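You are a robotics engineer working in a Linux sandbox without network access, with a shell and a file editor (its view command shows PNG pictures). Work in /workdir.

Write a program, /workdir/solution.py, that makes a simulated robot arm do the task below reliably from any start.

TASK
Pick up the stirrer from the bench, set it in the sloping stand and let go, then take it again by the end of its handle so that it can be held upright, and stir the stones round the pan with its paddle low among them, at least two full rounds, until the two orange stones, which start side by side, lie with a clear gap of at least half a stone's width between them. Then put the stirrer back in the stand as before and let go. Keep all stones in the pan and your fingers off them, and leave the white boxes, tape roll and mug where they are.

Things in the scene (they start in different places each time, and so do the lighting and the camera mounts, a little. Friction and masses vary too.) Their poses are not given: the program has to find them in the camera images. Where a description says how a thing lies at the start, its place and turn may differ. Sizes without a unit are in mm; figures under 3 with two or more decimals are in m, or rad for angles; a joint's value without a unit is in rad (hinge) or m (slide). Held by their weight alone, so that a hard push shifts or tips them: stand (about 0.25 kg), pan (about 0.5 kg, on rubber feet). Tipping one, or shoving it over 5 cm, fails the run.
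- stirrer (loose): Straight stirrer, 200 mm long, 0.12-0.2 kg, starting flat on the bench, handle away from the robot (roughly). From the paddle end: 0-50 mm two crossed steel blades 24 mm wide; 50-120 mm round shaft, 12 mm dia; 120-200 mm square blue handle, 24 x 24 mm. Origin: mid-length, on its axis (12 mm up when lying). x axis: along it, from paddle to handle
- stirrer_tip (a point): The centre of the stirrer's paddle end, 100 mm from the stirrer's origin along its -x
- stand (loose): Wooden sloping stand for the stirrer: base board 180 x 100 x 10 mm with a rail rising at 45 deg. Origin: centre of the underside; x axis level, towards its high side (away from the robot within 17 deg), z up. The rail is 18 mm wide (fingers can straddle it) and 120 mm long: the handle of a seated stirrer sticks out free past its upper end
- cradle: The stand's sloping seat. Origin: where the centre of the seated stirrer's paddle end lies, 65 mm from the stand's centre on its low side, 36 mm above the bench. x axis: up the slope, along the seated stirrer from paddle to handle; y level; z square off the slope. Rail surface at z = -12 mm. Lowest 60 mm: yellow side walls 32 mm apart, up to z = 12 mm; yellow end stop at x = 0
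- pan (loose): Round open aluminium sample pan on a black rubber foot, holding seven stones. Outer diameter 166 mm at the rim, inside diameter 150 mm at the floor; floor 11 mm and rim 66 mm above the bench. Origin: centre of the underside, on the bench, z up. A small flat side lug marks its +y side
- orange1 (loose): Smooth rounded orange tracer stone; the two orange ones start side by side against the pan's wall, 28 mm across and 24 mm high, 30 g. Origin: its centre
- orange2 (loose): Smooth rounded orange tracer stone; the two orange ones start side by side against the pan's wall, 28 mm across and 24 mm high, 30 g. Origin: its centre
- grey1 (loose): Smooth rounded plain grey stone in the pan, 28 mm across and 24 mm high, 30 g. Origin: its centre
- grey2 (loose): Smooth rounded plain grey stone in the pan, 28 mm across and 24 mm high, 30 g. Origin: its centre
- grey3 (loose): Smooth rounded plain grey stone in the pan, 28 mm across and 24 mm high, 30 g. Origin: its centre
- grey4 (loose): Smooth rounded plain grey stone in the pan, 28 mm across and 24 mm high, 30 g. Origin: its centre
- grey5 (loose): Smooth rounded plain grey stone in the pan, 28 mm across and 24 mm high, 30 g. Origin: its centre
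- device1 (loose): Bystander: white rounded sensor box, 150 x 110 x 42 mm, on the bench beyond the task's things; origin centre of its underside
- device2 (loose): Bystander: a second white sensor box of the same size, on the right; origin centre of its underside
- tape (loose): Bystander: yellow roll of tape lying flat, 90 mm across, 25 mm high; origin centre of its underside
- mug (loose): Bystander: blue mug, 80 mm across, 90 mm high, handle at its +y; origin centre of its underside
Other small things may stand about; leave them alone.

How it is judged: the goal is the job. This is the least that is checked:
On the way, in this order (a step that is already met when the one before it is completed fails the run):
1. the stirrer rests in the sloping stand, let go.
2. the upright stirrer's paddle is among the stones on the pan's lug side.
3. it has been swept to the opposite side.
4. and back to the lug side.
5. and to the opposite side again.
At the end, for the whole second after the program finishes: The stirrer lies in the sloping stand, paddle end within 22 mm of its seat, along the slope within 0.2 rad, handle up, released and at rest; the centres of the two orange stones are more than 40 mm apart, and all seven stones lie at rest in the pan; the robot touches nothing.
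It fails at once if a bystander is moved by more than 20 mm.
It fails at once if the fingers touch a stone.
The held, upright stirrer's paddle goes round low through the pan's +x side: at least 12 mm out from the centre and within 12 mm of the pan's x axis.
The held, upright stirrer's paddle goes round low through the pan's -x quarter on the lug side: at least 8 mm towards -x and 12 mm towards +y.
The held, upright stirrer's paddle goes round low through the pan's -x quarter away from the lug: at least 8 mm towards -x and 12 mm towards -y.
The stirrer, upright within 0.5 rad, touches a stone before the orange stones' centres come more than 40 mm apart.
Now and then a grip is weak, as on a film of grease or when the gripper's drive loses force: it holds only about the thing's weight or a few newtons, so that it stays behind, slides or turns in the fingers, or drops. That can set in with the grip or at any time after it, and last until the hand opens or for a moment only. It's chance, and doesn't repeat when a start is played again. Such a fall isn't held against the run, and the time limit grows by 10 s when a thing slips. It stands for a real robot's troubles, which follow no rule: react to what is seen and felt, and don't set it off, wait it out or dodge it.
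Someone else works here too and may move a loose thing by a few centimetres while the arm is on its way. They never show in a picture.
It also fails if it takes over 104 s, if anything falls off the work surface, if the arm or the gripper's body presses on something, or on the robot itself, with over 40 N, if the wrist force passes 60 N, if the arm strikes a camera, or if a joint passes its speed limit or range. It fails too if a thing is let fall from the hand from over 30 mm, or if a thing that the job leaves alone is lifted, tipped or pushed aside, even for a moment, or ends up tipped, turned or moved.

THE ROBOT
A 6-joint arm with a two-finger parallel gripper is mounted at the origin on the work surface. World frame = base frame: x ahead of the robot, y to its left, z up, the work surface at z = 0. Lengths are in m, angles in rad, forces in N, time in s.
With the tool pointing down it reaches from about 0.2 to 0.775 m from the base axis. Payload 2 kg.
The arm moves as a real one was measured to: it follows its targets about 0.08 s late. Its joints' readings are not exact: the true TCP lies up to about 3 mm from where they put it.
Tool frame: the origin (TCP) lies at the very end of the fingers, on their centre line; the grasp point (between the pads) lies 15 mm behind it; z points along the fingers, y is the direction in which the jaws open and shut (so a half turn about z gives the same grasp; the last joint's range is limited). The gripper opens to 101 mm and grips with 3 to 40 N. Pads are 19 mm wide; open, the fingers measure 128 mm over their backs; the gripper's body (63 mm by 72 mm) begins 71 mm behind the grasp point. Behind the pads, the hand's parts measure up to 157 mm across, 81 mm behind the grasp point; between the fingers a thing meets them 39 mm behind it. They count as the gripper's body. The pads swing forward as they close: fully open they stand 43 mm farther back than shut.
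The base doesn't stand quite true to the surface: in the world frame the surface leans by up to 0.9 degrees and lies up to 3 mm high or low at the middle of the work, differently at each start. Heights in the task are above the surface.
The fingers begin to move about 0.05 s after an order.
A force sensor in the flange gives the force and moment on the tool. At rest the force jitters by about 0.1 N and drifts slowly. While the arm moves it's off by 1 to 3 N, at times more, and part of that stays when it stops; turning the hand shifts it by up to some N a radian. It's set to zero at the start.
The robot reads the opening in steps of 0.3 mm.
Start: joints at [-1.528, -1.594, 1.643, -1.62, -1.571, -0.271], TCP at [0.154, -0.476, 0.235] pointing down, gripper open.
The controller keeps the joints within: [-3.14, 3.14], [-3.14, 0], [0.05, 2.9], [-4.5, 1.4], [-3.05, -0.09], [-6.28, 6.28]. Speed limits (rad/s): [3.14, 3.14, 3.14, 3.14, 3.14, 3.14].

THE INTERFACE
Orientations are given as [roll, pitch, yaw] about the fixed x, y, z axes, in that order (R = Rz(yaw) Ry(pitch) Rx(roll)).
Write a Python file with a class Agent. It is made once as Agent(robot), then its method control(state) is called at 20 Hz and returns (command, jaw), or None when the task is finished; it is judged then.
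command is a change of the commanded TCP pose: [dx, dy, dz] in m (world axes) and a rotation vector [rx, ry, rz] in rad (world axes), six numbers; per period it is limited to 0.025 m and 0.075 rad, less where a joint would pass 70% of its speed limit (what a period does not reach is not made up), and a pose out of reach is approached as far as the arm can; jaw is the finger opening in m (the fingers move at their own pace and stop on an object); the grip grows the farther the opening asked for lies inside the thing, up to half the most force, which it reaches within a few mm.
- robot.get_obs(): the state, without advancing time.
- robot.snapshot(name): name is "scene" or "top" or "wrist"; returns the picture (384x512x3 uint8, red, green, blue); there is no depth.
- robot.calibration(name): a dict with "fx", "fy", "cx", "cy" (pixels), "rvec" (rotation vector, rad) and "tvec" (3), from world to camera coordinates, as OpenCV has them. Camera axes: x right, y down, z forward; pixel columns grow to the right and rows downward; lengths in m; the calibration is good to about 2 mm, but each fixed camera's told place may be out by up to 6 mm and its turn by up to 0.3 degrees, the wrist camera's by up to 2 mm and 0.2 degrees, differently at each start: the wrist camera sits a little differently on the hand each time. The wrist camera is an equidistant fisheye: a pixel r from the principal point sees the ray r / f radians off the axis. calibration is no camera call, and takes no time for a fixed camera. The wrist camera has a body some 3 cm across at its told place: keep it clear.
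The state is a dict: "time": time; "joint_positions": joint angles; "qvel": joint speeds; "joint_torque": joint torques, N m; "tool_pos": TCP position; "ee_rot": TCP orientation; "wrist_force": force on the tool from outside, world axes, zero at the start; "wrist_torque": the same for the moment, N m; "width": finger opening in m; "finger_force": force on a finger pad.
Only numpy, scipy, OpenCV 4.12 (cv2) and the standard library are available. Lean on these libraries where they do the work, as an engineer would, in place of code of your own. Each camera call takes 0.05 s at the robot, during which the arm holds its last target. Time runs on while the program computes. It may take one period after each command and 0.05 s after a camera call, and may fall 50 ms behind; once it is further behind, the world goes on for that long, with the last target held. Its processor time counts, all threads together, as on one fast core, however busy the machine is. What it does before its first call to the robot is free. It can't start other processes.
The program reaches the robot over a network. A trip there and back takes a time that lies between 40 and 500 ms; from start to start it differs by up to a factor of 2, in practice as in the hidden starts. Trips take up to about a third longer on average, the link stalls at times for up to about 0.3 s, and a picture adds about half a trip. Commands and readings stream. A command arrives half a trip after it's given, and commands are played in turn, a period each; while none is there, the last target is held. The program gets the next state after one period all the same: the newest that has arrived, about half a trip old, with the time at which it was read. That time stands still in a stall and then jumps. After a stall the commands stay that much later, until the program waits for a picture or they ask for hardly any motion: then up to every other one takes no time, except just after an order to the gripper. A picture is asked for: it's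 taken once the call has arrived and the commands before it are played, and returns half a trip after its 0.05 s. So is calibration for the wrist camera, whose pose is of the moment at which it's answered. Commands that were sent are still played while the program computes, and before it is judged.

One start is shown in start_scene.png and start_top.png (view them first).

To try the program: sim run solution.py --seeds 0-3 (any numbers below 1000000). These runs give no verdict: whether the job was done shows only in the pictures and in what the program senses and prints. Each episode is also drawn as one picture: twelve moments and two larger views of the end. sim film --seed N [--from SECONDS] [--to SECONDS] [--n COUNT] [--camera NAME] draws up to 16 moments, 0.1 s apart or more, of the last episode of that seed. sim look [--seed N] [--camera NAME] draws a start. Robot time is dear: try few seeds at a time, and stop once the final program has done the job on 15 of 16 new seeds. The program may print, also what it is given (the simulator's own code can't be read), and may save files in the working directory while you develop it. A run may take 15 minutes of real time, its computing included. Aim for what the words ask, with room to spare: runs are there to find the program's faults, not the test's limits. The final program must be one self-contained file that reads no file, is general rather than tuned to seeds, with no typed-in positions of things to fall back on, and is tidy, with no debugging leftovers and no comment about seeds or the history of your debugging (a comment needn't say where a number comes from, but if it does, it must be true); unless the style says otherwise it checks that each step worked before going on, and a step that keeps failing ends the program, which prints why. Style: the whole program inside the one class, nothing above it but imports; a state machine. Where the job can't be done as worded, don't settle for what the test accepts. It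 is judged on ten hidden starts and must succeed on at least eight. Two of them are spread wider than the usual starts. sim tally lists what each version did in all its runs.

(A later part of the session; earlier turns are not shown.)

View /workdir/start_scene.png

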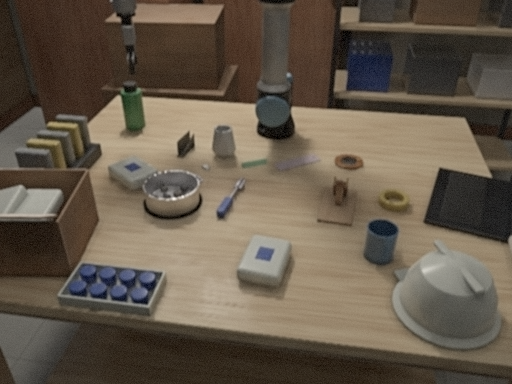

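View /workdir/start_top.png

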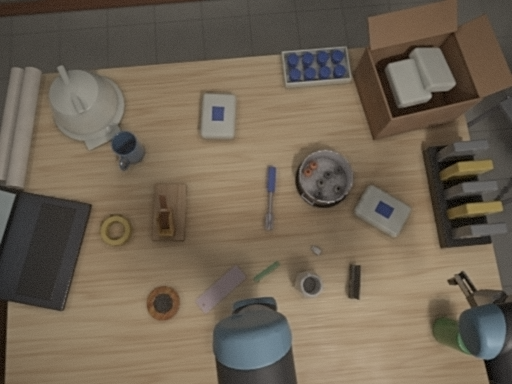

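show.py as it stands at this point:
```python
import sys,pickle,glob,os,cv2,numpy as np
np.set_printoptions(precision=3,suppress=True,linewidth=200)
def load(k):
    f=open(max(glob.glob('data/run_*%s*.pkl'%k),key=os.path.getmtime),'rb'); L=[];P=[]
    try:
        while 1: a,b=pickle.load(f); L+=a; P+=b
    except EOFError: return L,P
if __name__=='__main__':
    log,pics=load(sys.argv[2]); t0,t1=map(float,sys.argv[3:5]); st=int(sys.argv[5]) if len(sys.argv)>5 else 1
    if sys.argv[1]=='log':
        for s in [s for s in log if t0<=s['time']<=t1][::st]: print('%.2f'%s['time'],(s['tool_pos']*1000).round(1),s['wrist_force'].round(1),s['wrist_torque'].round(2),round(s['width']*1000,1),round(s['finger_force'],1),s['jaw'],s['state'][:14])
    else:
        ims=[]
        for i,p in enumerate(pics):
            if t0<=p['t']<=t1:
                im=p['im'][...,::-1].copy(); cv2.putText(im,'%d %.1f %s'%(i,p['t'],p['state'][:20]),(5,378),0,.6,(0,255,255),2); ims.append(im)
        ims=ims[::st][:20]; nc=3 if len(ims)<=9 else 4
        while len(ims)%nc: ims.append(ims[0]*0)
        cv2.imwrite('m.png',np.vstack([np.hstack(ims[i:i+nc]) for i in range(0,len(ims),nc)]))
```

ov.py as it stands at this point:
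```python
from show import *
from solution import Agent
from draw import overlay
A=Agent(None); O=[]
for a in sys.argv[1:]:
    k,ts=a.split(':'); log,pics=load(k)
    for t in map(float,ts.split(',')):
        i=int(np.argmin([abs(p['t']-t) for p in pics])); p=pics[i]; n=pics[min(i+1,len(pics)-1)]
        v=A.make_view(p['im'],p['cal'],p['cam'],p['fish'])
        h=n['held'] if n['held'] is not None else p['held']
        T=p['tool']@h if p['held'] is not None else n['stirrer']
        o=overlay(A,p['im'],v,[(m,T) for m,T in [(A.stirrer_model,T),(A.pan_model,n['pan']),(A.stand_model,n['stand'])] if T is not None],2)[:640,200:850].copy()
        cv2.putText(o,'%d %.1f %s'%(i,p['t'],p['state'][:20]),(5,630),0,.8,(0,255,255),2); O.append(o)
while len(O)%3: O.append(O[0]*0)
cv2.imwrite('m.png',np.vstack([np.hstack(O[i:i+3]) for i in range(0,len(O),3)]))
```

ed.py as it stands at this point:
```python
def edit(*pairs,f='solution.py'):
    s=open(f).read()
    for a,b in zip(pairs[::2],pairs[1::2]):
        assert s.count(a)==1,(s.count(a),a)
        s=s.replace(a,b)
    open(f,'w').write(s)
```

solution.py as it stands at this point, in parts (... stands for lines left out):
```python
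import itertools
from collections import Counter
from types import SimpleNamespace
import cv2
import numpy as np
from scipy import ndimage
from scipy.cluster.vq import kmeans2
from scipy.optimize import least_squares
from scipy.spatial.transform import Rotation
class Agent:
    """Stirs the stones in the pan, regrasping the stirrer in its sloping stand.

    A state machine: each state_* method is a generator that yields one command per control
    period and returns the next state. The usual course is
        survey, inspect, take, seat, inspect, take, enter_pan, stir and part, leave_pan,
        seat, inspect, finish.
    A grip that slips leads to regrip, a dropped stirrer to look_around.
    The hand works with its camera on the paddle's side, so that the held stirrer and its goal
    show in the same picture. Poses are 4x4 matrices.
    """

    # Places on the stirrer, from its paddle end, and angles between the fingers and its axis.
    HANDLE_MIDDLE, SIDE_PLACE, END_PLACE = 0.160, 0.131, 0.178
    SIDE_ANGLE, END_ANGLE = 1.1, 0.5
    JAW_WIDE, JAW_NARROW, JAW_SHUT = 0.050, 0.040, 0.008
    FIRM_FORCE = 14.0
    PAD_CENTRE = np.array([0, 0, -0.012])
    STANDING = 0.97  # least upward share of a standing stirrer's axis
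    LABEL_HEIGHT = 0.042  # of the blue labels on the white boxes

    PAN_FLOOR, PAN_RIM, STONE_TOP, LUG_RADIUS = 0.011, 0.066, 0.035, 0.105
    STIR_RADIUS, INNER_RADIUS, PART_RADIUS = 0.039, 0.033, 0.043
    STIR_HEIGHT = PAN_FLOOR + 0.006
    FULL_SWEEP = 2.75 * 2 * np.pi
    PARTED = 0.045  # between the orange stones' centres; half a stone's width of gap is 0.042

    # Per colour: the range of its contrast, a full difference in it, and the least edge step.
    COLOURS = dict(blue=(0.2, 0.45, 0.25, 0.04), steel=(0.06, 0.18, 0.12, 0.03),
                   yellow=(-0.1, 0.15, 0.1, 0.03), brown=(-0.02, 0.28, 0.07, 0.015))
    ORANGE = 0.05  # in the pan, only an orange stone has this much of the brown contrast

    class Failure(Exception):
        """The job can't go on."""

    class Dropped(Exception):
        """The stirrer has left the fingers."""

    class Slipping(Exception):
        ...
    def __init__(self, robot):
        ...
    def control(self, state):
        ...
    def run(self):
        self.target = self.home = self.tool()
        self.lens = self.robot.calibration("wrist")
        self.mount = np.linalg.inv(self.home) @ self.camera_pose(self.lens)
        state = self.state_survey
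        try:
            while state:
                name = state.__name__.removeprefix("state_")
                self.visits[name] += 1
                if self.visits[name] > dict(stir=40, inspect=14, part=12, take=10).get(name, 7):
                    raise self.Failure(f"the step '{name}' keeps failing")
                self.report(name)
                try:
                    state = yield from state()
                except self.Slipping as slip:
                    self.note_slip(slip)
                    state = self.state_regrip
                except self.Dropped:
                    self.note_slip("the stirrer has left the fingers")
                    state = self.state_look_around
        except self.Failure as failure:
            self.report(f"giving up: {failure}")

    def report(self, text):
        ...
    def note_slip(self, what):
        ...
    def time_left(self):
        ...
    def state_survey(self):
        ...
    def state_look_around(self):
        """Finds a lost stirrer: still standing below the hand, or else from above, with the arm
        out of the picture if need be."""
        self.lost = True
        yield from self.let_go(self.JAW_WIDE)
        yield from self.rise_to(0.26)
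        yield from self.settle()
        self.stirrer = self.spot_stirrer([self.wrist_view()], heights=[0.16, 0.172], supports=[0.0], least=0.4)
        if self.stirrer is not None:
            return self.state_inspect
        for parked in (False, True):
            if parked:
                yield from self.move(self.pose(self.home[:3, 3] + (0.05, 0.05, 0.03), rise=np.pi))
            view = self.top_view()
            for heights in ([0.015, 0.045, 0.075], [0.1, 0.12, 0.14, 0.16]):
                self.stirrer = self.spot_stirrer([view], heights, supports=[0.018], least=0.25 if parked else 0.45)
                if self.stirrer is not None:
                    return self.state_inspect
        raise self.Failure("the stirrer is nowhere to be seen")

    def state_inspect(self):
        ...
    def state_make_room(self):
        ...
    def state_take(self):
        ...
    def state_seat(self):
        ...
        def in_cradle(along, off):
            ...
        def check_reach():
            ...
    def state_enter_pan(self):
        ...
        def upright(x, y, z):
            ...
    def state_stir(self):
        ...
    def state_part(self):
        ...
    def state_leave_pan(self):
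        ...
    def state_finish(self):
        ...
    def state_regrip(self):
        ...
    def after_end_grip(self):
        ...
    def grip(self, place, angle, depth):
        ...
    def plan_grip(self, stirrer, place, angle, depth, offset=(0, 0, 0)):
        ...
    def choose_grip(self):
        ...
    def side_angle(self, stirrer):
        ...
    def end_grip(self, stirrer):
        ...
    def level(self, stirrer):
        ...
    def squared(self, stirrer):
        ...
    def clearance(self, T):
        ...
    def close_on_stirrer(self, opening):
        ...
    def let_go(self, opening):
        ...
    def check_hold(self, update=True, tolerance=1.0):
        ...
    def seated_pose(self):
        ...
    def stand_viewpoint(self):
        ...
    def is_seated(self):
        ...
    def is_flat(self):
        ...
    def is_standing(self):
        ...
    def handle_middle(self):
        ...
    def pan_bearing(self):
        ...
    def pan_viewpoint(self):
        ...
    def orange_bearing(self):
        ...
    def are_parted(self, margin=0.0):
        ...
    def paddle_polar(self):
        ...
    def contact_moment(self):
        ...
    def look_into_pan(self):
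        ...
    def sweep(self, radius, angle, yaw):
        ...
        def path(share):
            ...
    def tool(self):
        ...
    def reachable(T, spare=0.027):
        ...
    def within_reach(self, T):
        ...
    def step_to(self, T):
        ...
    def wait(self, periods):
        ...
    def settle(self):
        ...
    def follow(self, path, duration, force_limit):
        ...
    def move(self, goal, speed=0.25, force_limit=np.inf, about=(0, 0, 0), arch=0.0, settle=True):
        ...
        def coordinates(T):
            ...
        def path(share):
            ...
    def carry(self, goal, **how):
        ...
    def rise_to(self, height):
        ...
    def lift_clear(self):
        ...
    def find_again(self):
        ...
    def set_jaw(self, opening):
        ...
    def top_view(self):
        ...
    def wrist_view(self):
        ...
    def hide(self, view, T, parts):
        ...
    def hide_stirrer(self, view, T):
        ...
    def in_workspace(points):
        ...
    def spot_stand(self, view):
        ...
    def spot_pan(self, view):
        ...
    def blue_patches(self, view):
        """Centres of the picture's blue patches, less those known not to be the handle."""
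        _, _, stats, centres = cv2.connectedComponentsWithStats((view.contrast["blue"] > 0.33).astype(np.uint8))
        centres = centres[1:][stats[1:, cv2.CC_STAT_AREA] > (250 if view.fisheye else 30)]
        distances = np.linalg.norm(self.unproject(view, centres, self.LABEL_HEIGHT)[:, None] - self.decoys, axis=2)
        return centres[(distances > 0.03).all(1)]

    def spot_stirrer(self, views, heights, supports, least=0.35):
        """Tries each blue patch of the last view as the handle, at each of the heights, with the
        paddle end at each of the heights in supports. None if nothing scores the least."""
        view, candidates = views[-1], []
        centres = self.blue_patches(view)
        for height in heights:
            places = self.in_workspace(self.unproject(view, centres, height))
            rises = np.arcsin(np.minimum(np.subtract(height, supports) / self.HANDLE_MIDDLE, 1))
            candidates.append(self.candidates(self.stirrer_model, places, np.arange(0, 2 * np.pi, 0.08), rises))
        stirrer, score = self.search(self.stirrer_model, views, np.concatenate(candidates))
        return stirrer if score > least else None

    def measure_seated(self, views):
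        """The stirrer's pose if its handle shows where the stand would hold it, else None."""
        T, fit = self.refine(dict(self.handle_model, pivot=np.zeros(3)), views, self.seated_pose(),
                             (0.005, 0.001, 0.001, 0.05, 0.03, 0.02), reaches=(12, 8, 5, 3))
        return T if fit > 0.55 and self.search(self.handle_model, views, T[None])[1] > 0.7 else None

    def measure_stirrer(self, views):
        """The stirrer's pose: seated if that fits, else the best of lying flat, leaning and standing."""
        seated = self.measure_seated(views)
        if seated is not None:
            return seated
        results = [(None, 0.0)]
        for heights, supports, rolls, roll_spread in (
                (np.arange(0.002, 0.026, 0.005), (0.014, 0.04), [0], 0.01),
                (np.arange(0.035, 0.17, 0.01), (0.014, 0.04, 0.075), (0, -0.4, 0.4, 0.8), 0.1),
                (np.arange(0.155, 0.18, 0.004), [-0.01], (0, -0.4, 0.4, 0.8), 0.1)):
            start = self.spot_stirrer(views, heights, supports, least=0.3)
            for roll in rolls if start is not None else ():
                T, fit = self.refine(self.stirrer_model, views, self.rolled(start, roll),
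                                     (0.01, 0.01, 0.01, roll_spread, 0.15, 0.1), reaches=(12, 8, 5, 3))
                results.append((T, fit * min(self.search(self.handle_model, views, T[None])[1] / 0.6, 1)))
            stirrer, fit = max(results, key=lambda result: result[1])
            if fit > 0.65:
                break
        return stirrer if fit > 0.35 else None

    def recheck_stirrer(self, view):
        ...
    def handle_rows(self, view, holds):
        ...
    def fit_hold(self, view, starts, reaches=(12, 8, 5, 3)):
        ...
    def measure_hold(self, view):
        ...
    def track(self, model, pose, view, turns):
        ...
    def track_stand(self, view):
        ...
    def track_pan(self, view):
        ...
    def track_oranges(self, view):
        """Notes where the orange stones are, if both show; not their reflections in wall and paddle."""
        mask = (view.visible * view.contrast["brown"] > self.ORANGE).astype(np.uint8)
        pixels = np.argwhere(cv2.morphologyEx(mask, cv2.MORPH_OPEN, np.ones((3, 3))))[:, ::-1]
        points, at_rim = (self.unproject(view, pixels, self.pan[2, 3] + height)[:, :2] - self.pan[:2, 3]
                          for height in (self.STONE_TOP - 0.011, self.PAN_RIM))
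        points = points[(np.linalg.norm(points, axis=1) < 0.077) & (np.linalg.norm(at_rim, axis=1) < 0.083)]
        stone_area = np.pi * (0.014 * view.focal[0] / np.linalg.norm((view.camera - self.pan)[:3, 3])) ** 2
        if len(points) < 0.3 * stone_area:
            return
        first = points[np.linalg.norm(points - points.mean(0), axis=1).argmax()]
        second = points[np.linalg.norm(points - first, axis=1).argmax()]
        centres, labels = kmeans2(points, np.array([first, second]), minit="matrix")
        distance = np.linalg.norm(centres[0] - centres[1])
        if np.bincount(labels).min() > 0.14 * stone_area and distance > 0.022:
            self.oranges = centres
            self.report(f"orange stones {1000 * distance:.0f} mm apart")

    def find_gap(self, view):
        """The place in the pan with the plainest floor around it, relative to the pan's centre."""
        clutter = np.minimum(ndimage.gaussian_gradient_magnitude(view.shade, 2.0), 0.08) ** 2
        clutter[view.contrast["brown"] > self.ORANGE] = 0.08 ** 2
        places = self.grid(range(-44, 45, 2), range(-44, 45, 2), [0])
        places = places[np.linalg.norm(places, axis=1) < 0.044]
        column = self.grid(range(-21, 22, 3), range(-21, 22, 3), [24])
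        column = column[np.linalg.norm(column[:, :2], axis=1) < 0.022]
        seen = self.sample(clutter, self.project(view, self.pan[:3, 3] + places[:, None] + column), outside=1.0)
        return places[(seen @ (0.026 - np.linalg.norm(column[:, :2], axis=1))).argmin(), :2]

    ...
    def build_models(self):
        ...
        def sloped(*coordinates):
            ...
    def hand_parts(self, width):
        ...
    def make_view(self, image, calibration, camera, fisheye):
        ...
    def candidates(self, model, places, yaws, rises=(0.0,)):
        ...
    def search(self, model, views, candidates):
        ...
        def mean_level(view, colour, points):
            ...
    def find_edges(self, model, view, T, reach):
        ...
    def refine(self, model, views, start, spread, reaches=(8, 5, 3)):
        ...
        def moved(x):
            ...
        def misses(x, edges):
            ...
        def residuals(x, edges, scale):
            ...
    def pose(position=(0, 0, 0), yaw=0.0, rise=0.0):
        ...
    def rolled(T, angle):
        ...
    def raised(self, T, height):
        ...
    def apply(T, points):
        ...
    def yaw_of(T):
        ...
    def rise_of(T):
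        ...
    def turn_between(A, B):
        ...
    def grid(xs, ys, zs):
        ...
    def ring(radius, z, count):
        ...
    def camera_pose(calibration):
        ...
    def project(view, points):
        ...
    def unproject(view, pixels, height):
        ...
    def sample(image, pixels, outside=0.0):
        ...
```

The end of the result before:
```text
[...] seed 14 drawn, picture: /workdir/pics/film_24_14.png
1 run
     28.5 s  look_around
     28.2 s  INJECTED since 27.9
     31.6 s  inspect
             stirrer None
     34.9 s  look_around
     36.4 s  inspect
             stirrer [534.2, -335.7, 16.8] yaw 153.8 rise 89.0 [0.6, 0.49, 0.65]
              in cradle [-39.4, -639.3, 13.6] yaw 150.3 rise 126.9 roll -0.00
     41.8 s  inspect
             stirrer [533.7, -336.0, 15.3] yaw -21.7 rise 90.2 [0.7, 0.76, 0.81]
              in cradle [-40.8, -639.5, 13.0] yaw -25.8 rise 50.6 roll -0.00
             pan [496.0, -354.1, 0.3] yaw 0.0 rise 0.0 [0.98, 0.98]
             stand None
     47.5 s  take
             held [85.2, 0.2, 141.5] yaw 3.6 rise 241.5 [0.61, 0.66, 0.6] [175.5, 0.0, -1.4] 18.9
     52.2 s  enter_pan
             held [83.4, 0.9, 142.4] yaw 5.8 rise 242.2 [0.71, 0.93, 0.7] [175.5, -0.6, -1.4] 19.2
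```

```bash
cd /workdir; python3 show.py pic 2416637815 28.5 42; mv m.png m1.png; python3 ov.py 2416637815:61.3,66.8,73,74.7,78.2,80.6,83.9,87.6,89.9; python3 show.py log 2416637815 50 95 100
```

View /workdir/m1.png

View /workdir/m.png

```text
50.00 [ 516.4 -329.3  180.1] [-0.   0.5  0.2] [ 0.32  0.81 -0.01] 50.0 0.0 0.05 take
55.80 [ 541.1 -336.4  248.3] [-0.5  1.1 -1.8] [ 0.43  0.92 -0.03] 25.8 18.9 0.008 orange stones 
62.33 [ 464.7 -369.3  182.9] [-0.1  1.2 -1.1] [ 0.48  0.95 -0.04] 25.8 18.8 0.008 stir
68.53 [ 490.5 -394.1  183.1] [ 0.5  0.9 -2.2] [0.9  0.97 0.13] 25.8 18.7 0.008 stir
75.54 [ 485.  -319.8  183.6] [ 1.3  0.5 -1.8] [1.04 0.47 0.02] 25.6 19.6 0.008 orange stones 
81.36 [ 480.9 -321.1  183.5] [ 0.8  0.2 -1.1] [ 0.98  0.49 -0.01] 25.6 19.7 0.008 orange stones 
87.08 [ 540.  -353.1  181.9] [ 0.7 -0.2 -2.2] [0.63 0.92 0.02] 24.1 19.3 0.008 stir
93.22 [560.5 273.5 220. ] [ 0.7  0.2 -0.6] [ 0.14 -0.8   0.01] 24.1 19.8 0.008 seat
```

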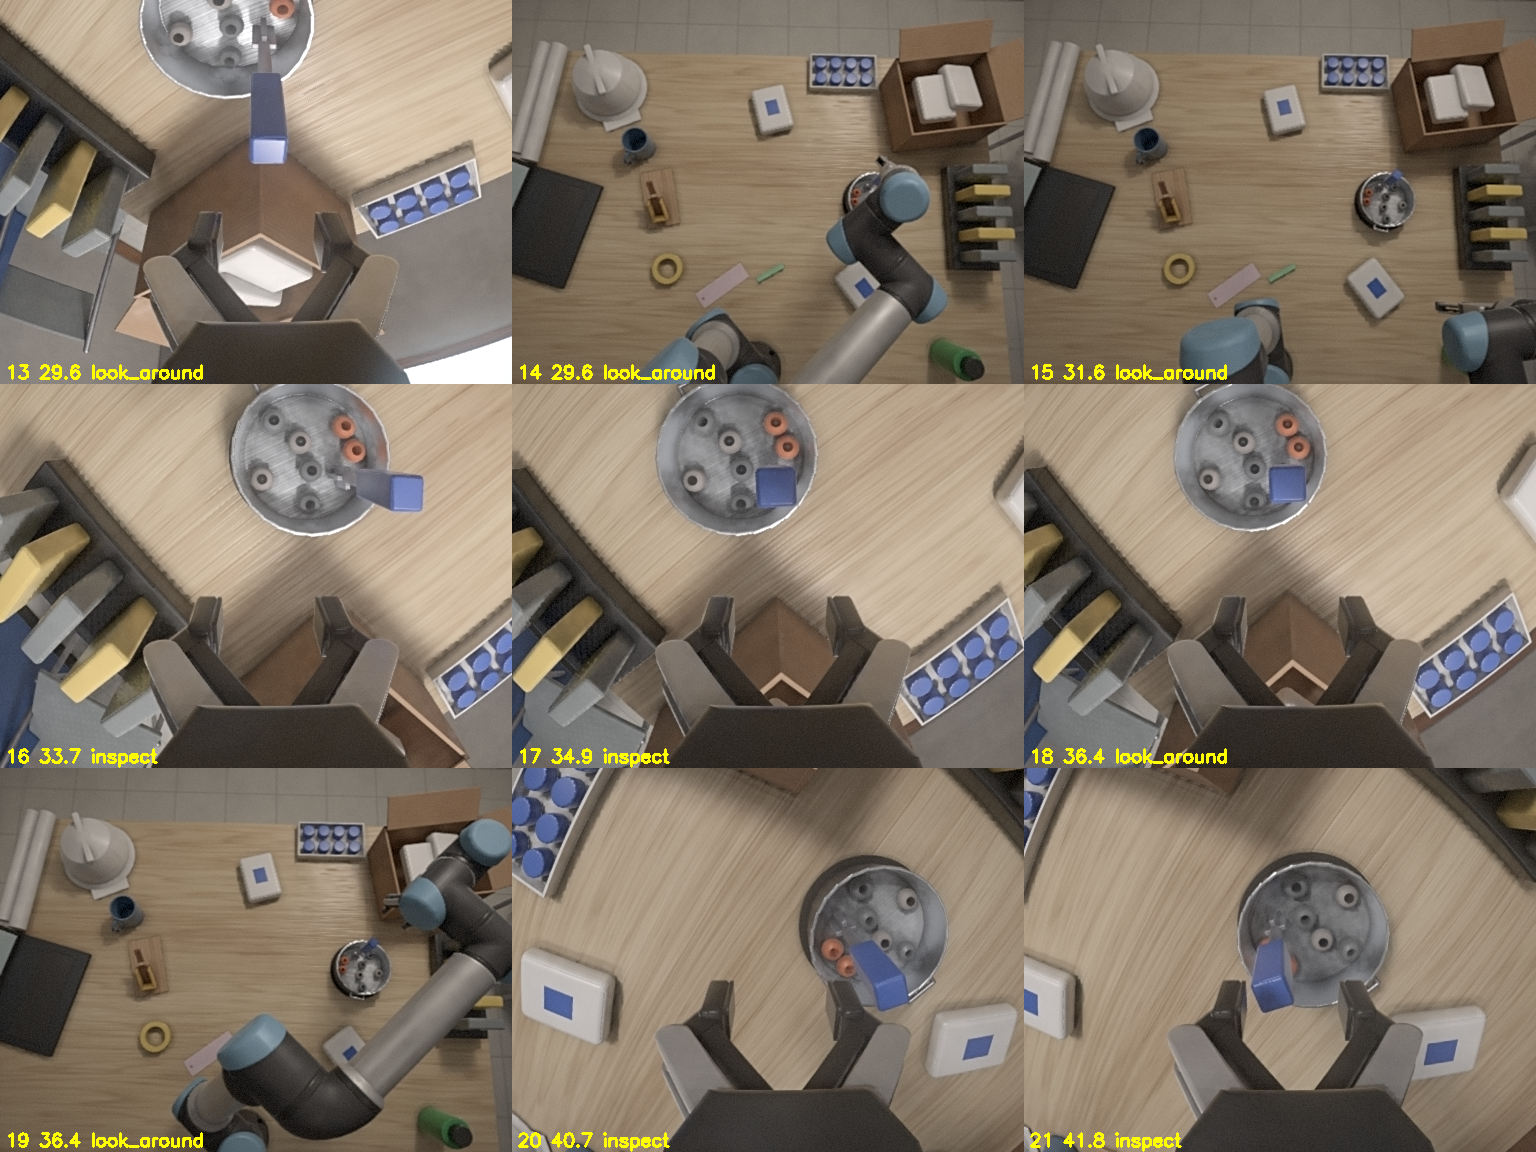

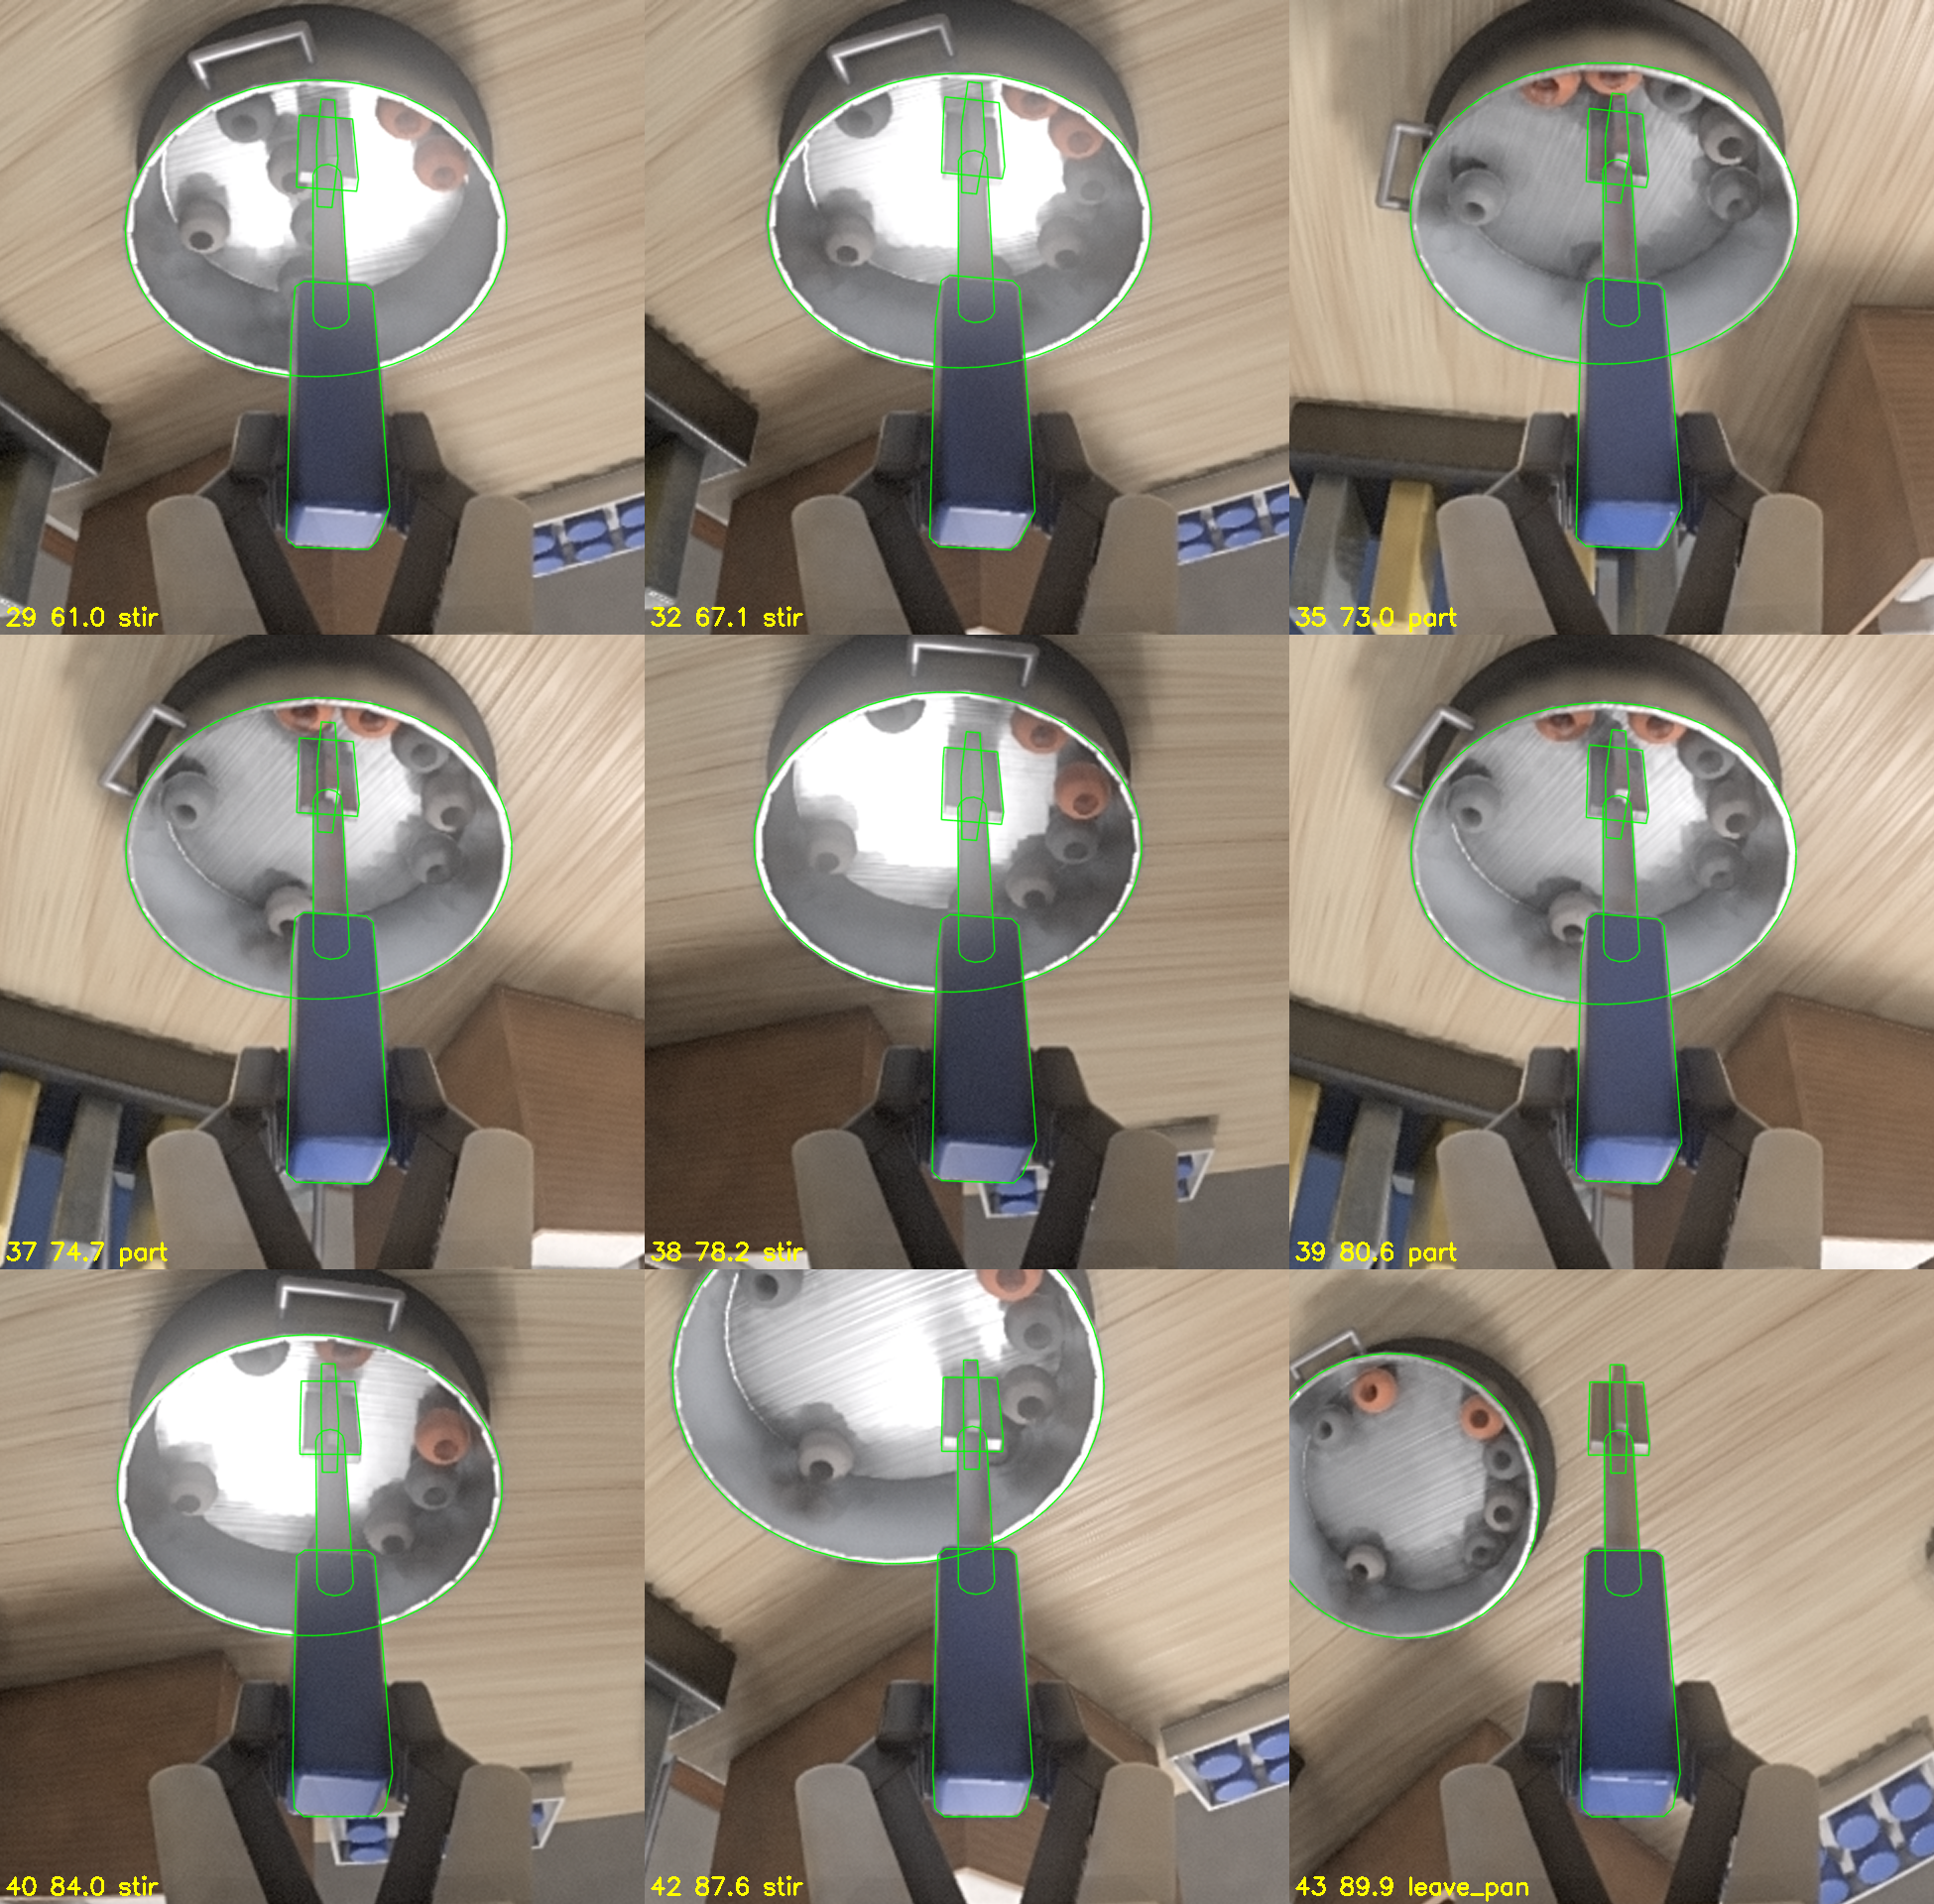

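```bash
cd /workdir; python3 - <<'E'
from ed import edit
s=open('solution.py').read()
def between(a,b): i=s.index(a); return s[i:s.index(b,i)]
edit('self.spot_stirrer([self.wrist_view()], heights=[0.16, 0.172], supports=[0.0], least=0.4)','self.spot_standing([self.wrist_view()], least=0.4)',
'''    def measure_seated(self''','''    def spot_standing(self, views, least):
        """As spot_stirrer, for a stirrer on its paddle end. Only the handle's top may look blue then."""
        centres = self.blue_patches(views[-1])
        places = [(x, y, z) for height in np.arange(0.15, 0.215, 0.005)
                  for x, y, _ in self.unproject(views[-1], centres, height)
                  for z in self.HANDLE_MIDDLE + np.array([0, 0.5, 1]) * self.PAN_FLOOR]
        candidates = self.candidates(self.handle_model, self.in_workspace(places), np.arange(0, np.pi, 0.2), [np.pi / 2])
        stirrer, score = self.search(self.handle_model, views, candidates)
        return stirrer if score > least else None

    def measure_seated(self''',
between('        for heights, supports, rolls, roll_spread in','            for roll in rolls if'),'''        for start, rolls, roll_spread in guesses():
''',
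'''        results = [(None, 0.0)]
''','''
        def guesses():
            any_roll = (0, -0.4, 0.4, 0.8)
            yield self.spot_stirrer(views, np.arange(0.002, 0.026, 0.005), (0.014, 0.04)), [0], 0.01
            yield self.spot_stirrer(views, np.arange(0.035, 0.17, 0.01), (0.014, 0.04, 0.075)), any_roll, 0.1
            yield self.spot_standing(views, least=0.3), any_roll, 0.1

        results = [(None, 0.0)]
''',
'supports, least=0.35)','supports, least=0.3)',
between('        mask = (view.visible * view.contrast["brown"]','        stone_area ='),'''        inside = view.visible > 0
        for radius, height in ((0.076, self.STONE_MIDDLE), (0.08, self.PAN_RIM)):
            outline = self.project(view, self.apply(self.pan, self.ring(radius, height, 48)))
            inside &= cv2.fillPoly(np.zeros(inside.shape, np.uint8), [outline.round().astype(np.int32)], 1) > 0
        if not inside.any():
            return
        # Glare can wash the colour out, so it is judged against the pan's grey and the strongest orange.
        warmth = (view.contrast["brown"] - np.median(view.contrast["brown"][inside])) * inside
        mask = (warmth > np.clip(0.45 * warmth.max(), 0.06, 0.16)).astype(np.uint8)
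        pixels = np.argwhere(cv2.morphologyEx(mask, cv2.MORPH_OPEN, np.ones((3, 3))))[:, ::-1]
        points = self.unproject(view, pixels, self.pan[2, 3] + self.STONE_MIDDLE)[:, :2] - self.pan[:2, 3]
''',
'''PAN_FLOOR, PAN_RIM, STONE_TOP, LUG_RADIUS = 0.011, 0.066, 0.035, 0.105''','''PAN_FLOOR, STONE_MIDDLE, STONE_TOP, PAN_RIM = 0.011, 0.024, 0.035, 0.066
    LUG_RADIUS = 0.105''',
'''    ORANGE = 0.05  # in the pan, only an orange stone has this much of the brown contrast
''','',
'clutter[view.contrast["brown"] > self.ORANGE] = 0.08 ** 2','clutter[view.contrast["brown"] > 0.05] = 0.08 ** 2  # the orange stones',
)
from show import *
from solution import Agent
A=Agent(None)
for k in ('2416637815','196478561','2263111988','196439301'):
    log,pics=load(k); R=[]
    for p,n in zip(pics,pics[1:]+pics[-1:]):
        v=A.make_view(p['im'],p['cal'],p['cam'],p['fish'])
        if p['state']=='look_around' and p['fish']:
            T=A.spot_standing([v],0); print(T[:3,3],A.search(A.handle_model,[v],T[None])[1])
        if p['state'] in('stir','part','enter_pan','leave_pan','finish'):
            A.pan=n['pan']; A.report=lambda t:0; A.oranges=None
            if p['fish']: A.hide_stirrer(v,p['tool']@n['held'])
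            else: R.append(A.track_pan(v))
            A.track_oranges(v); R.append(0 if A.oranges is None else round(1e3*np.linalg.norm(np.subtract(*A.oranges))))
    print(R)
log,pics=load('1997285463'); p=[p for p in pics if p['state']=='look_around'][0]; v=A.make_view(p['im'],p['cal'],p['cam'],True);T=A.spot_standing([v],0); print(T[:3,3],A.search(A.handle_model,[v],T[None])[1])
E
sed -n 1,400p solution.py
```

```text
[ 0.535 -0.338  0.   ] 0.6628291
[ 0.801 -0.273  0.006] 0.6065671
[28, 29, 27, 30, 28, 0, 27, 0, 0, 24, 24, 27, 38, 39, 0, 0, 0, 67, True, 67]
[29, 28, 37, 0, 32, 35, 0, 32, 53, 0, 54, 53, 85, 88, True, 88]
[0.417 0.27  0.011] 0.8879106
[29, 30, 25, 27, 27, 0, 27, 27, 25, 27, 26, 38, 41, 46, 88, 80, 83, 83, True, 84]
[29, 25, 39, 39, 48, 39, 0, 44, 86, 86, 80, True, 82]
[ 0.77  -0.243  0.   ] 0.45720673
import itertools
from collections import Counter
from types import SimpleNamespace

import cv2
import numpy as np
from scipy import ndimage
from scipy.cluster.vq import kmeans2
from scipy.optimize import least_squares
from scipy.spatial.transform import Rotation


class Agent:
    """Stirs the stones in the pan, regrasping the stirrer in its sloping stand.

    A state machine: each state_* method is a generator that yields one command per control
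    period and returns the next state. The usual course is
        survey, inspect, take, seat, inspect, take, enter_pan, stir and part, leave_pan,
        seat, inspect, finish.
    A grip that slips leads to regrip, a dropped stirrer to look_around.
    The hand works with its camera on the paddle's side, so that the held stirrer and its goal
    show in the same picture. Poses are 4x4 matrices.
    """

    # Places on the stirrer, from its paddle end, and angles between the fingers and its axis.
    HANDLE_MIDDLE, SIDE_PLACE, END_PLACE = 0.160, 0.131, 0.178
    SIDE_ANGLE, END_ANGLE = 1.1, 0.5
    JAW_WIDE, JAW_NARROW, JAW_SHUT = 0.050, 0.040, 0.008
    FIRM_FORCE = 14.0
    PAD_CENTRE = np.array([0, 0, -0.012])
    STANDING = 0.97  # least upward share of a standing stirrer's axis
    LABEL_HEIGHT = 0.042  # of the blue labels on the white boxes

    PAN_FLOOR, STONE_MIDDLE, STONE_TOP, PAN_RIM = 0.011, 0.024, 0.035, 0.066
    LUG_RADIUS = 0.105
    STIR_RADIUS, INNER_RADIUS, PART_RADIUS = 0.039, 0.033, 0.043
    STIR_HEIGHT = PAN_FLOOR + 0.006
    FULL_SWEEP = 2.75 * 2 * np.pi
    PARTED = 0.045  # between the orange stones' centres; half a stone's width of gap is 0.042

    # Per colour: the range of its contrast, a full difference in it, and the least edge step.
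    COLOURS = dict(blue=(0.2, 0.45, 0.25, 0.04), steel=(0.06, 0.18, 0.12, 0.03),
                   yellow=(-0.1, 0.15, 0.1, 0.03), brown=(-0.02, 0.28, 0.07, 0.015))

    class Failure(Exception):
        """The job can't go on."""

    class Dropped(Exception):
        """The stirrer has left the fingers."""

    class Slipping(Exception):
        """The stirrer is still in the fingers, but the grip is weak or has shifted."""

    def __init__(self, robot):
        cv2.setNumThreads(1)
        self.robot = robot
        self.build_models()
        self.obs = self.target = self.home = self.mount = self.lens = None
        self.jaw = self.JAW_NARROW
        self.stand = self.pan = self.stirrer = self.first_spot = None
        self.held = self.gripped = None  # the stirrer in the tool frame: now, and when it was taken
        self.views = []  # the pictures in which the free stirrer was measured
        self.decoys = np.zeros((0, 3))  # places of blue things other than the handle
        self.watch_force = False
        self.time_limit = 104.0
        self.oranges = None  # their last seen places relative to the pan's centre
        self.rest_moment = np.zeros(3)
        self.swept = 0.0
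        self.was_seated = self.stirred = self.lost = False
        self.visits = Counter()
        self.machine = self.run()

    def control(self, state):
        self.obs = state
        return next(self.machine, None)

    def run(self):
        self.target = self.home = self.tool()
        self.lens = self.robot.calibration("wrist")
        self.mount = np.linalg.inv(self.home) @ self.camera_pose(self.lens)
        state = self.state_survey
        try:
            while state:
                name = state.__name__.removeprefix("state_")
                self.visits[name] += 1
                if self.visits[name] > dict(stir=40, inspect=14, part=12, take=10).get(name, 7):
                    raise self.Failure(f"the step '{name}' keeps failing")
                self.report(name)
                try:
                    state = yield from state()
                except self.Slipping as slip:
                    self.note_slip(slip)
                    state = self.state_regrip
                except self.Dropped:
                    self.note_slip("the stirrer has left the fingers")
                    state = self.state_look_around
        except self.Failure as failure:
            self.report(f"giving up: {failure}")

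    def report(self, text):
        print(f"{self.obs['time']:5.1f} s  {text}")

    def note_slip(self, what):
        self.report(f"slip: {what}")
        self.watch_force, self.time_limit = False, 114.0

    def time_left(self):
        return self.time_limit - self.obs["time"]

    # ------------------------------------------------------------------ states

    def state_survey(self):
        """Finds the stand, the pan and the stirrer roughly, from above."""
        view = self.top_view()
        self.stand, self.pan = self.spot_stand(view), self.spot_pan(view)
        self.stirrer = self.spot_stirrer([view], heights=[0.012], supports=[0.012])
        if self.stand is None or self.pan is None or self.stirrer is None:
            self.report("the stand, the pan or the stirrer is not to be seen")
            yield from self.wait(4)
            return self.state_survey
        patches = self.unproject(view, self.blue_patches(view), self.LABEL_HEIGHT)
        self.decoys = patches[np.linalg.norm(patches - self.handle_middle(), axis=1) > 0.06]
        return self.state_inspect

    def state_look_around(self):
        """Finds a lost stirrer: still standing below the hand, or else from above, with the arm
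        out of the picture if need be."""
        self.lost = True
        yield from self.let_go(self.JAW_WIDE)
        yield from self.rise_to(0.26)
        yield from self.settle()
        self.stirrer = self.spot_standing([self.wrist_view()], least=0.4)
        if self.stirrer is not None:
            return self.state_inspect
        for parked in (False, True):
            if parked:
                yield from self.move(self.pose(self.home[:3, 3] + (0.05, 0.05, 0.03), rise=np.pi))
            view = self.top_view()
            for heights in ([0.015, 0.045, 0.075], [0.1, 0.12, 0.14, 0.16]):
                self.stirrer = self.spot_stirrer([view], heights, supports=[0.018], least=0.25 if parked else 0.45)
                if self.stirrer is not None:
                    return self.state_inspect
        raise self.Failure("the stirrer is nowhere to be seen")

    def state_inspect(self):
        """Measures the free stirrer from two sides, and whether it is seated in the stand."""
        guess = self.level(self.stirrer)
        slope = np.clip(self.rise_of(guess), 0, 0.9)
        near_side = np.copysign(1, (self.target - guess)[:3, 3] @ guess[:3, 1])
        self.views = []
        for side in (0.075 * near_side, -0.015 * near_side):
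            viewpoint = self.plan_grip(guess, 0.11, self.side_angle(guess), 0.08 * slope - 0.18, offset=(-0.04, side, 0))
            viewpoint[2, 3] = max(viewpoint[2, 3], self.handle_middle()[2] + 0.07, 0.24 if self.lost else 0.15)
            yield from self.move(self.within_reach(viewpoint), arch=0.12)
            self.views.append(self.wrist_view())
        stirrer = self.measure_stirrer(self.views)
        if stirrer is None:
            # It may have been moved between the two pictures; then the second one shows where to.
            self.stirrer = self.spot_stirrer(self.views[1:], [self.handle_middle()[2]], [guess[2, 3]], least=0.5)
            if self.lost or self.stirrer is None:
                return self.state_look_around
            self.lost = True
            return self.state_inspect
        self.stirrer, self.lost = stirrer, False
        if np.linalg.norm(self.turn_between(guess, self.level(stirrer))) > 0.9:
            return self.state_inspect
        if self.first_spot is None:
            self.first_spot = self.apply(stirrer, (0.06, 0, -0.012))
        if not self.is_seated():
            self.track_pan(self.views[1])
            if self.track_stand(self.views[0]) and (seated := self.measure_seated(self.views)) is not None:
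                self.stirrer = seated
        if self.is_seated():
            self.was_seated = True
            self.report("the stirrer lies in the stand")
            return self.state_finish if self.stirred else self.state_take
        if self.is_flat() and self.clearance(self.choose_grip()) < 0.004:
            return self.state_make_room
        return self.state_take

    def state_make_room(self):
        """Slides the lying stirrer away from a neighbour that is in the hand's way."""
        stirrer = self.level(self.stirrer)
        grips = [self.plan_grip(stirrer, place, angle, 0.005)
                 for place, angle in ((0.187, self.side_angle(stirrer)), (0.187, 1.55), (0.02, 1.6), (0.02, 1.9))]
        grip = max(grips, key=lambda T: min(self.clearance(T), 0.012))
        wanted = self.choose_grip()
        shifts = [self.pose(offset * wanted[:3, 1]) for offset in (0.02, -0.02, 0.035, -0.035, 0.05, -0.05)]
        shift = max(shifts, key=lambda T: min(self.clearance(T @ wanted), 0.014))
        self.jaw = self.JAW_NARROW
        yield from self.move(self.raised(grip, 0.07), settle=False)
        yield from self.move(self.raised(grip, 0.028), speed=0.06, force_limit=8, settle=False)
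        if (yield from self.move(grip, speed=0.03, force_limit=6)):
            yield from self.set_jaw(self.JAW_SHUT)
            yield from self.move(shift @ self.raised(grip, 0.002), speed=0.05, force_limit=10)
            self.stirrer = shift @ self.stirrer
            yield from self.set_jaw(self.JAW_NARROW)
        yield from self.rise_to(0.10)
        return self.state_inspect

    def state_take(self):
        """Grips the stirrer, lifts it a little and checks that it came along."""
        seated = self.is_seated()
        opening = self.jaw = self.JAW_NARROW if self.is_flat() else self.JAW_WIDE
        off = self.level(self.stirrer)[:3, 2]
        hover = self.pose(0.032 * off) @ self.choose_grip()
        yield from self.move(hover)
        if not self.recheck_stirrer(self.wrist_view()):
            self.report("the stirrer is not where it was")
            yield from self.rise_to(hover[2, 3] + 0.06)
            return self.state_inspect
        grip = self.choose_grip()
        if (yield from self.move(grip, speed=0.035, force_limit=7)) and (yield from self.close_on_stirrer(opening)):
            try:
                yield from self.move(self.pose(0.04 * off if seated else (0, 0, 0.03)) @ grip)
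                self.check_hold()
                return self.after_end_grip() if seated or self.is_standing() else self.state_seat
            except self.Slipping as slip:
                self.note_slip(f"{slip}; putting the stirrer back")
                yield from self.move(self.raised(grip, 0.002), speed=0.05, force_limit=8)
        yield from self.let_go(opening)
        yield from self.move(hover, settle=False)
        yield from self.rise_to(hover[2, 3] + 0.06)
        return self.state_inspect

    def state_seat(self):
        """Lays the held stirrer in the stand and lets go."""
        def in_cradle(along, off):
            return self.stand @ self.cradle @ self.pose((along, 0, off), rise=-0.03)

        def check_reach():
            if not self.reachable(in_cradle(0.008, 0.004) @ np.linalg.inv(self.held), spare=0.008):
                raise self.Slipping("the stand is out of reach with this grip")

        check_reach()
        yield from self.lift_clear()
        yield from self.move(self.stand_viewpoint(), about=self.held[:3, 3])
        first = self.check_hold()
        if not self.track_stand(first):
            yield from self.find_again()
            return self.state_seat
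        yield from self.carry(in_cradle(-0.005, 0.042), arch=0.15)
        # This close above the rail, a stirrer that starts to slip is best laid down.
        self.watch_force = False
        second, before = self.check_hold(update=False, tolerance=2.5), self.stand
        check_reach()
        if not self.track_stand(second) or np.linalg.norm((self.stand - before)[:3, 3]) > 0.009:
            self.report("the stand is not where it was")
            return self.state_seat
        self.stand, _ = self.refine(self.stand_model, [first, second], before,
                                    self.stand_model["spread"], reaches=(5, 3))
        yield from self.carry(in_cradle(0.008, 0.031), settle=False)
        free = yield from self.carry(in_cradle(0.008, 0.004), speed=0.03, force_limit=6)
        if not free and np.linalg.norm((self.tool() @ self.held - in_cradle(0.008, 0.004))[:3, 3]) > 0.01:
            self.report("the paddle met the stand too early")
            yield from self.carry(in_cradle(0.008, 0.04))
            return self.state_seat
        self.stirrer = self.seated_pose()
        yield from self.let_go(self.JAW_WIDE)
        yield from self.move(self.pose(0.045 * self.stirrer[:3, 2] + (0, 0, 0.02)) @ self.target, settle=False)
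        return self.state_inspect

    def state_enter_pan(self):
        """Turns the stirrer upright and lowers its paddle into a gap between the stones."""
        def upright(x, y, z):
            return self.pose(self.pan[:3, 3] + (x, y, z), self.pan_bearing(), np.pi / 2)

        tip = self.apply(self.target, self.held[:3, 3])
        yield from self.carry(self.pose((*tip[:2], max(tip[2], 0.125)), self.yaw_of(self.target),
                                        max(self.rise_of(self.target @ self.held), 1.1)), settle=False)
        yield from self.move(self.pan_viewpoint(), about=self.held[:3, 3])
        view = self.check_hold()
        if not self.track_pan(view):
            yield from self.find_again()
            return self.state_enter_pan
        self.track_oranges(view)
        gap, before = self.find_gap(view), self.pan
        yield from self.carry(upright(*gap, self.PAN_RIM + 0.012), arch=0.1)
        view = self.check_hold(update=False)
        if not self.track_pan(view) or np.linalg.norm((self.pan - before)[:3, 3]) > 0.008:
            self.report("the pan is not where it was")
            return self.state_enter_pan
        yield from self.carry(upright(*gap, self.STONE_TOP + 0.005))
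        self.rest_moment = self.contact_moment()
        for height, speed in ((self.STONE_TOP - 0.006, 0.012), (self.STIR_HEIGHT, 0.02)):
            if not (yield from self.carry(upright(*gap, height), speed=speed, force_limit=4, settle=False)):
                self.report("the paddle came down on a stone")
                return self.state_enter_pan
        if self.swept < self.FULL_SWEEP:  # an interrupted round doesn't count
            self.swept = max(self.swept - 2 * np.pi, 0.0)
        return self.state_stir

    def state_stir(self):
        """Checks the grip, the pan and the orange stones, and stirs on by part of a round."""
        yield from self.look_into_pan()
        parted = self.are_parted(margin=0.011)
        if self.swept >= self.FULL_SWEEP and (parted or self.oranges is None) or self.time_left() < 17:
            return self.state_leave_pan
        angle = self.paddle_polar()[1]
        # One of the stops in each round is on the robot's side, from where the whole pan shows.
        stride = (self.pan_bearing() + np.pi - angle - 1.0) % (2 * np.pi / 3) + 1.0
        if parted or self.oranges is None or self.swept < self.FULL_SWEEP - 2 * np.pi:
            yield from self.sweep(self.STIR_RADIUS, stride, self.pan_bearing())
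            return self.state_stir
        ahead = (self.orange_bearing() - angle + 0.9) % (2 * np.pi) - 0.9
        if ahead > stride + 0.7:
            yield from self.sweep(self.INNER_RADIUS, stride, self.pan_bearing())
            return self.state_stir
        # Arrive with a blade pointing at the gap, and with the hand's turn centred on its usual heading.
        blade = self.orange_bearing() + 0.5 - self.pan_bearing()
        yaw = self.pan_bearing() + (blade + np.pi / 4) % (np.pi / 2) - np.pi / 4 - 0.5
        yield from self.sweep(self.INNER_RADIUS, ahead, yaw)
        return self.state_part

    def state_part(self):
        """Puts one blade between the orange stones and carries the leading one on round the wall."""
        yield from self.look_into_pan()
        _, angle, _, yaw, _ = self.paddle_polar()
        ahead = (self.orange_bearing() - angle + np.pi) % (2 * np.pi) - np.pi
        if abs(ahead) > 0.3:
            return self.state_stir
        outermost = np.linalg.norm(self.oranges, axis=1).max()
        radius = min(self.PART_RADIUS, outermost + 0.004)
        yield from self.sweep(radius, ahead, yaw)
        yield from self.sweep(radius + 0.003, 0.8, yaw + 1.0)
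        yield from self.sweep(self.INNER_RADIUS, 0.0, yaw + 1.0)
        self.oranges = None
        return self.state_stir

    def state_leave_pan(self):
        """Lifts the paddle out and checks the result with the whole pan in view."""
        yield from self.lift_clear()
        yield from self.move(self.pan_viewpoint(), about=self.held[:3, 3])
        view = self.check_hold()
        if self.track_pan(view):
            self.track_oranges(view)
        self.report(f"{self.swept / (2 * np.pi):.1f} rounds stirred")
        if not self.are_parted(margin=0.004) and self.time_left() > 24:
            return self.state_enter_pan
        self.stirred = True
        return self.state_seat

    def state_finish(self):
        """Checks from above that the orange stones have stayed apart."""
        yield from self.settle()
        view = self.top_view()
        if self.track_pan(view):
            self.track_oranges(view)
        if self.swept >= self.FULL_SWEEP and self.are_parted():
            self.report("done")
            return None
        if self.time_left() < 32:
            raise self.Failure("no time is left to finish the stirring")
        self.stirred = False
        return self.state_take

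    def state_regrip(self):
        """Stands a slipping stirrer on its paddle end, in the pan or on the bench, and grips it afresh."""
        self.watch_force = False
        yield from self.settle()
        self.measure_hold(self.wrist_view())
        tip = self.apply(self.target, self.held[:3, 3])
        in_pan = self.paddle_polar()[0] < 0.075 and tip[2] < self.pan[2, 3] + self.STONE_TOP - 0.004
        yaw = self.yaw_of(self.target)
        if in_pan:
            foot = np.r_[tip[:2], self.pan[2, 3] + self.PAN_FLOOR]
            heights = [max(tip[2] - foot[2], 0.002)] * 2
        else:
            foot = (self.first_spot + (self.pan[:3, 3] + self.stand[:3, 3]) / 2) / 2
            yaw, heights = np.arctan2(foot[1], foot[0]), [0.09, 0.025, 0.008]
            standing = self.pose(foot, yaw, np.pi / 2) @ np.linalg.inv(self.held)
            if self.rise_of(standing) > np.pi + 0.8 or not self.reachable(standing):
                # Held so much from the side it can't be stood up, but it can be laid in the stand.
                self.gripped = self.held
                return self.state_seat
            yield from self.lift_clear()
        for height in heights:
            yield from self.carry(self.pose(foot + (0, 0, height), yaw, np.pi / 2), force_limit=15)
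            self.measure_hold(self.wrist_view())
        self.stirrer = self.pose(foot, yaw, np.pi / 2)
        yield from self.carry(self.raised(self.stirrer, -0.001), speed=0.008, force_limit=3)
        yield from self.let_go(self.JAW_NARROW)
        yield from self.move(self.end_grip(self.stirrer), about=self.PAD_CENTRE)
        if not (yield from self.close_on_stirrer(self.JAW_NARROW)):
            raise self.Dropped
        if in_pan:
            self.swept = max(self.swept - 2.4, 0.0)
            return self.state_stir
        return self.after_end_grip()

    def after_end_grip(self):
        return self.state_enter_pan if self.was_seated and not self.stirred else self.state_seat

    # ------------------------------------------------------------------ gripping

    def grip(self, place, angle, depth):
        """Tool pose in the stirrer's frame: the fingers meet its axis at place, at angle to it,
        and their ends reach depth past it."""
        return self.pose((place, 0, 0), rise=np.pi / 2 + angle) @ self.pose((0, 0, depth))
```

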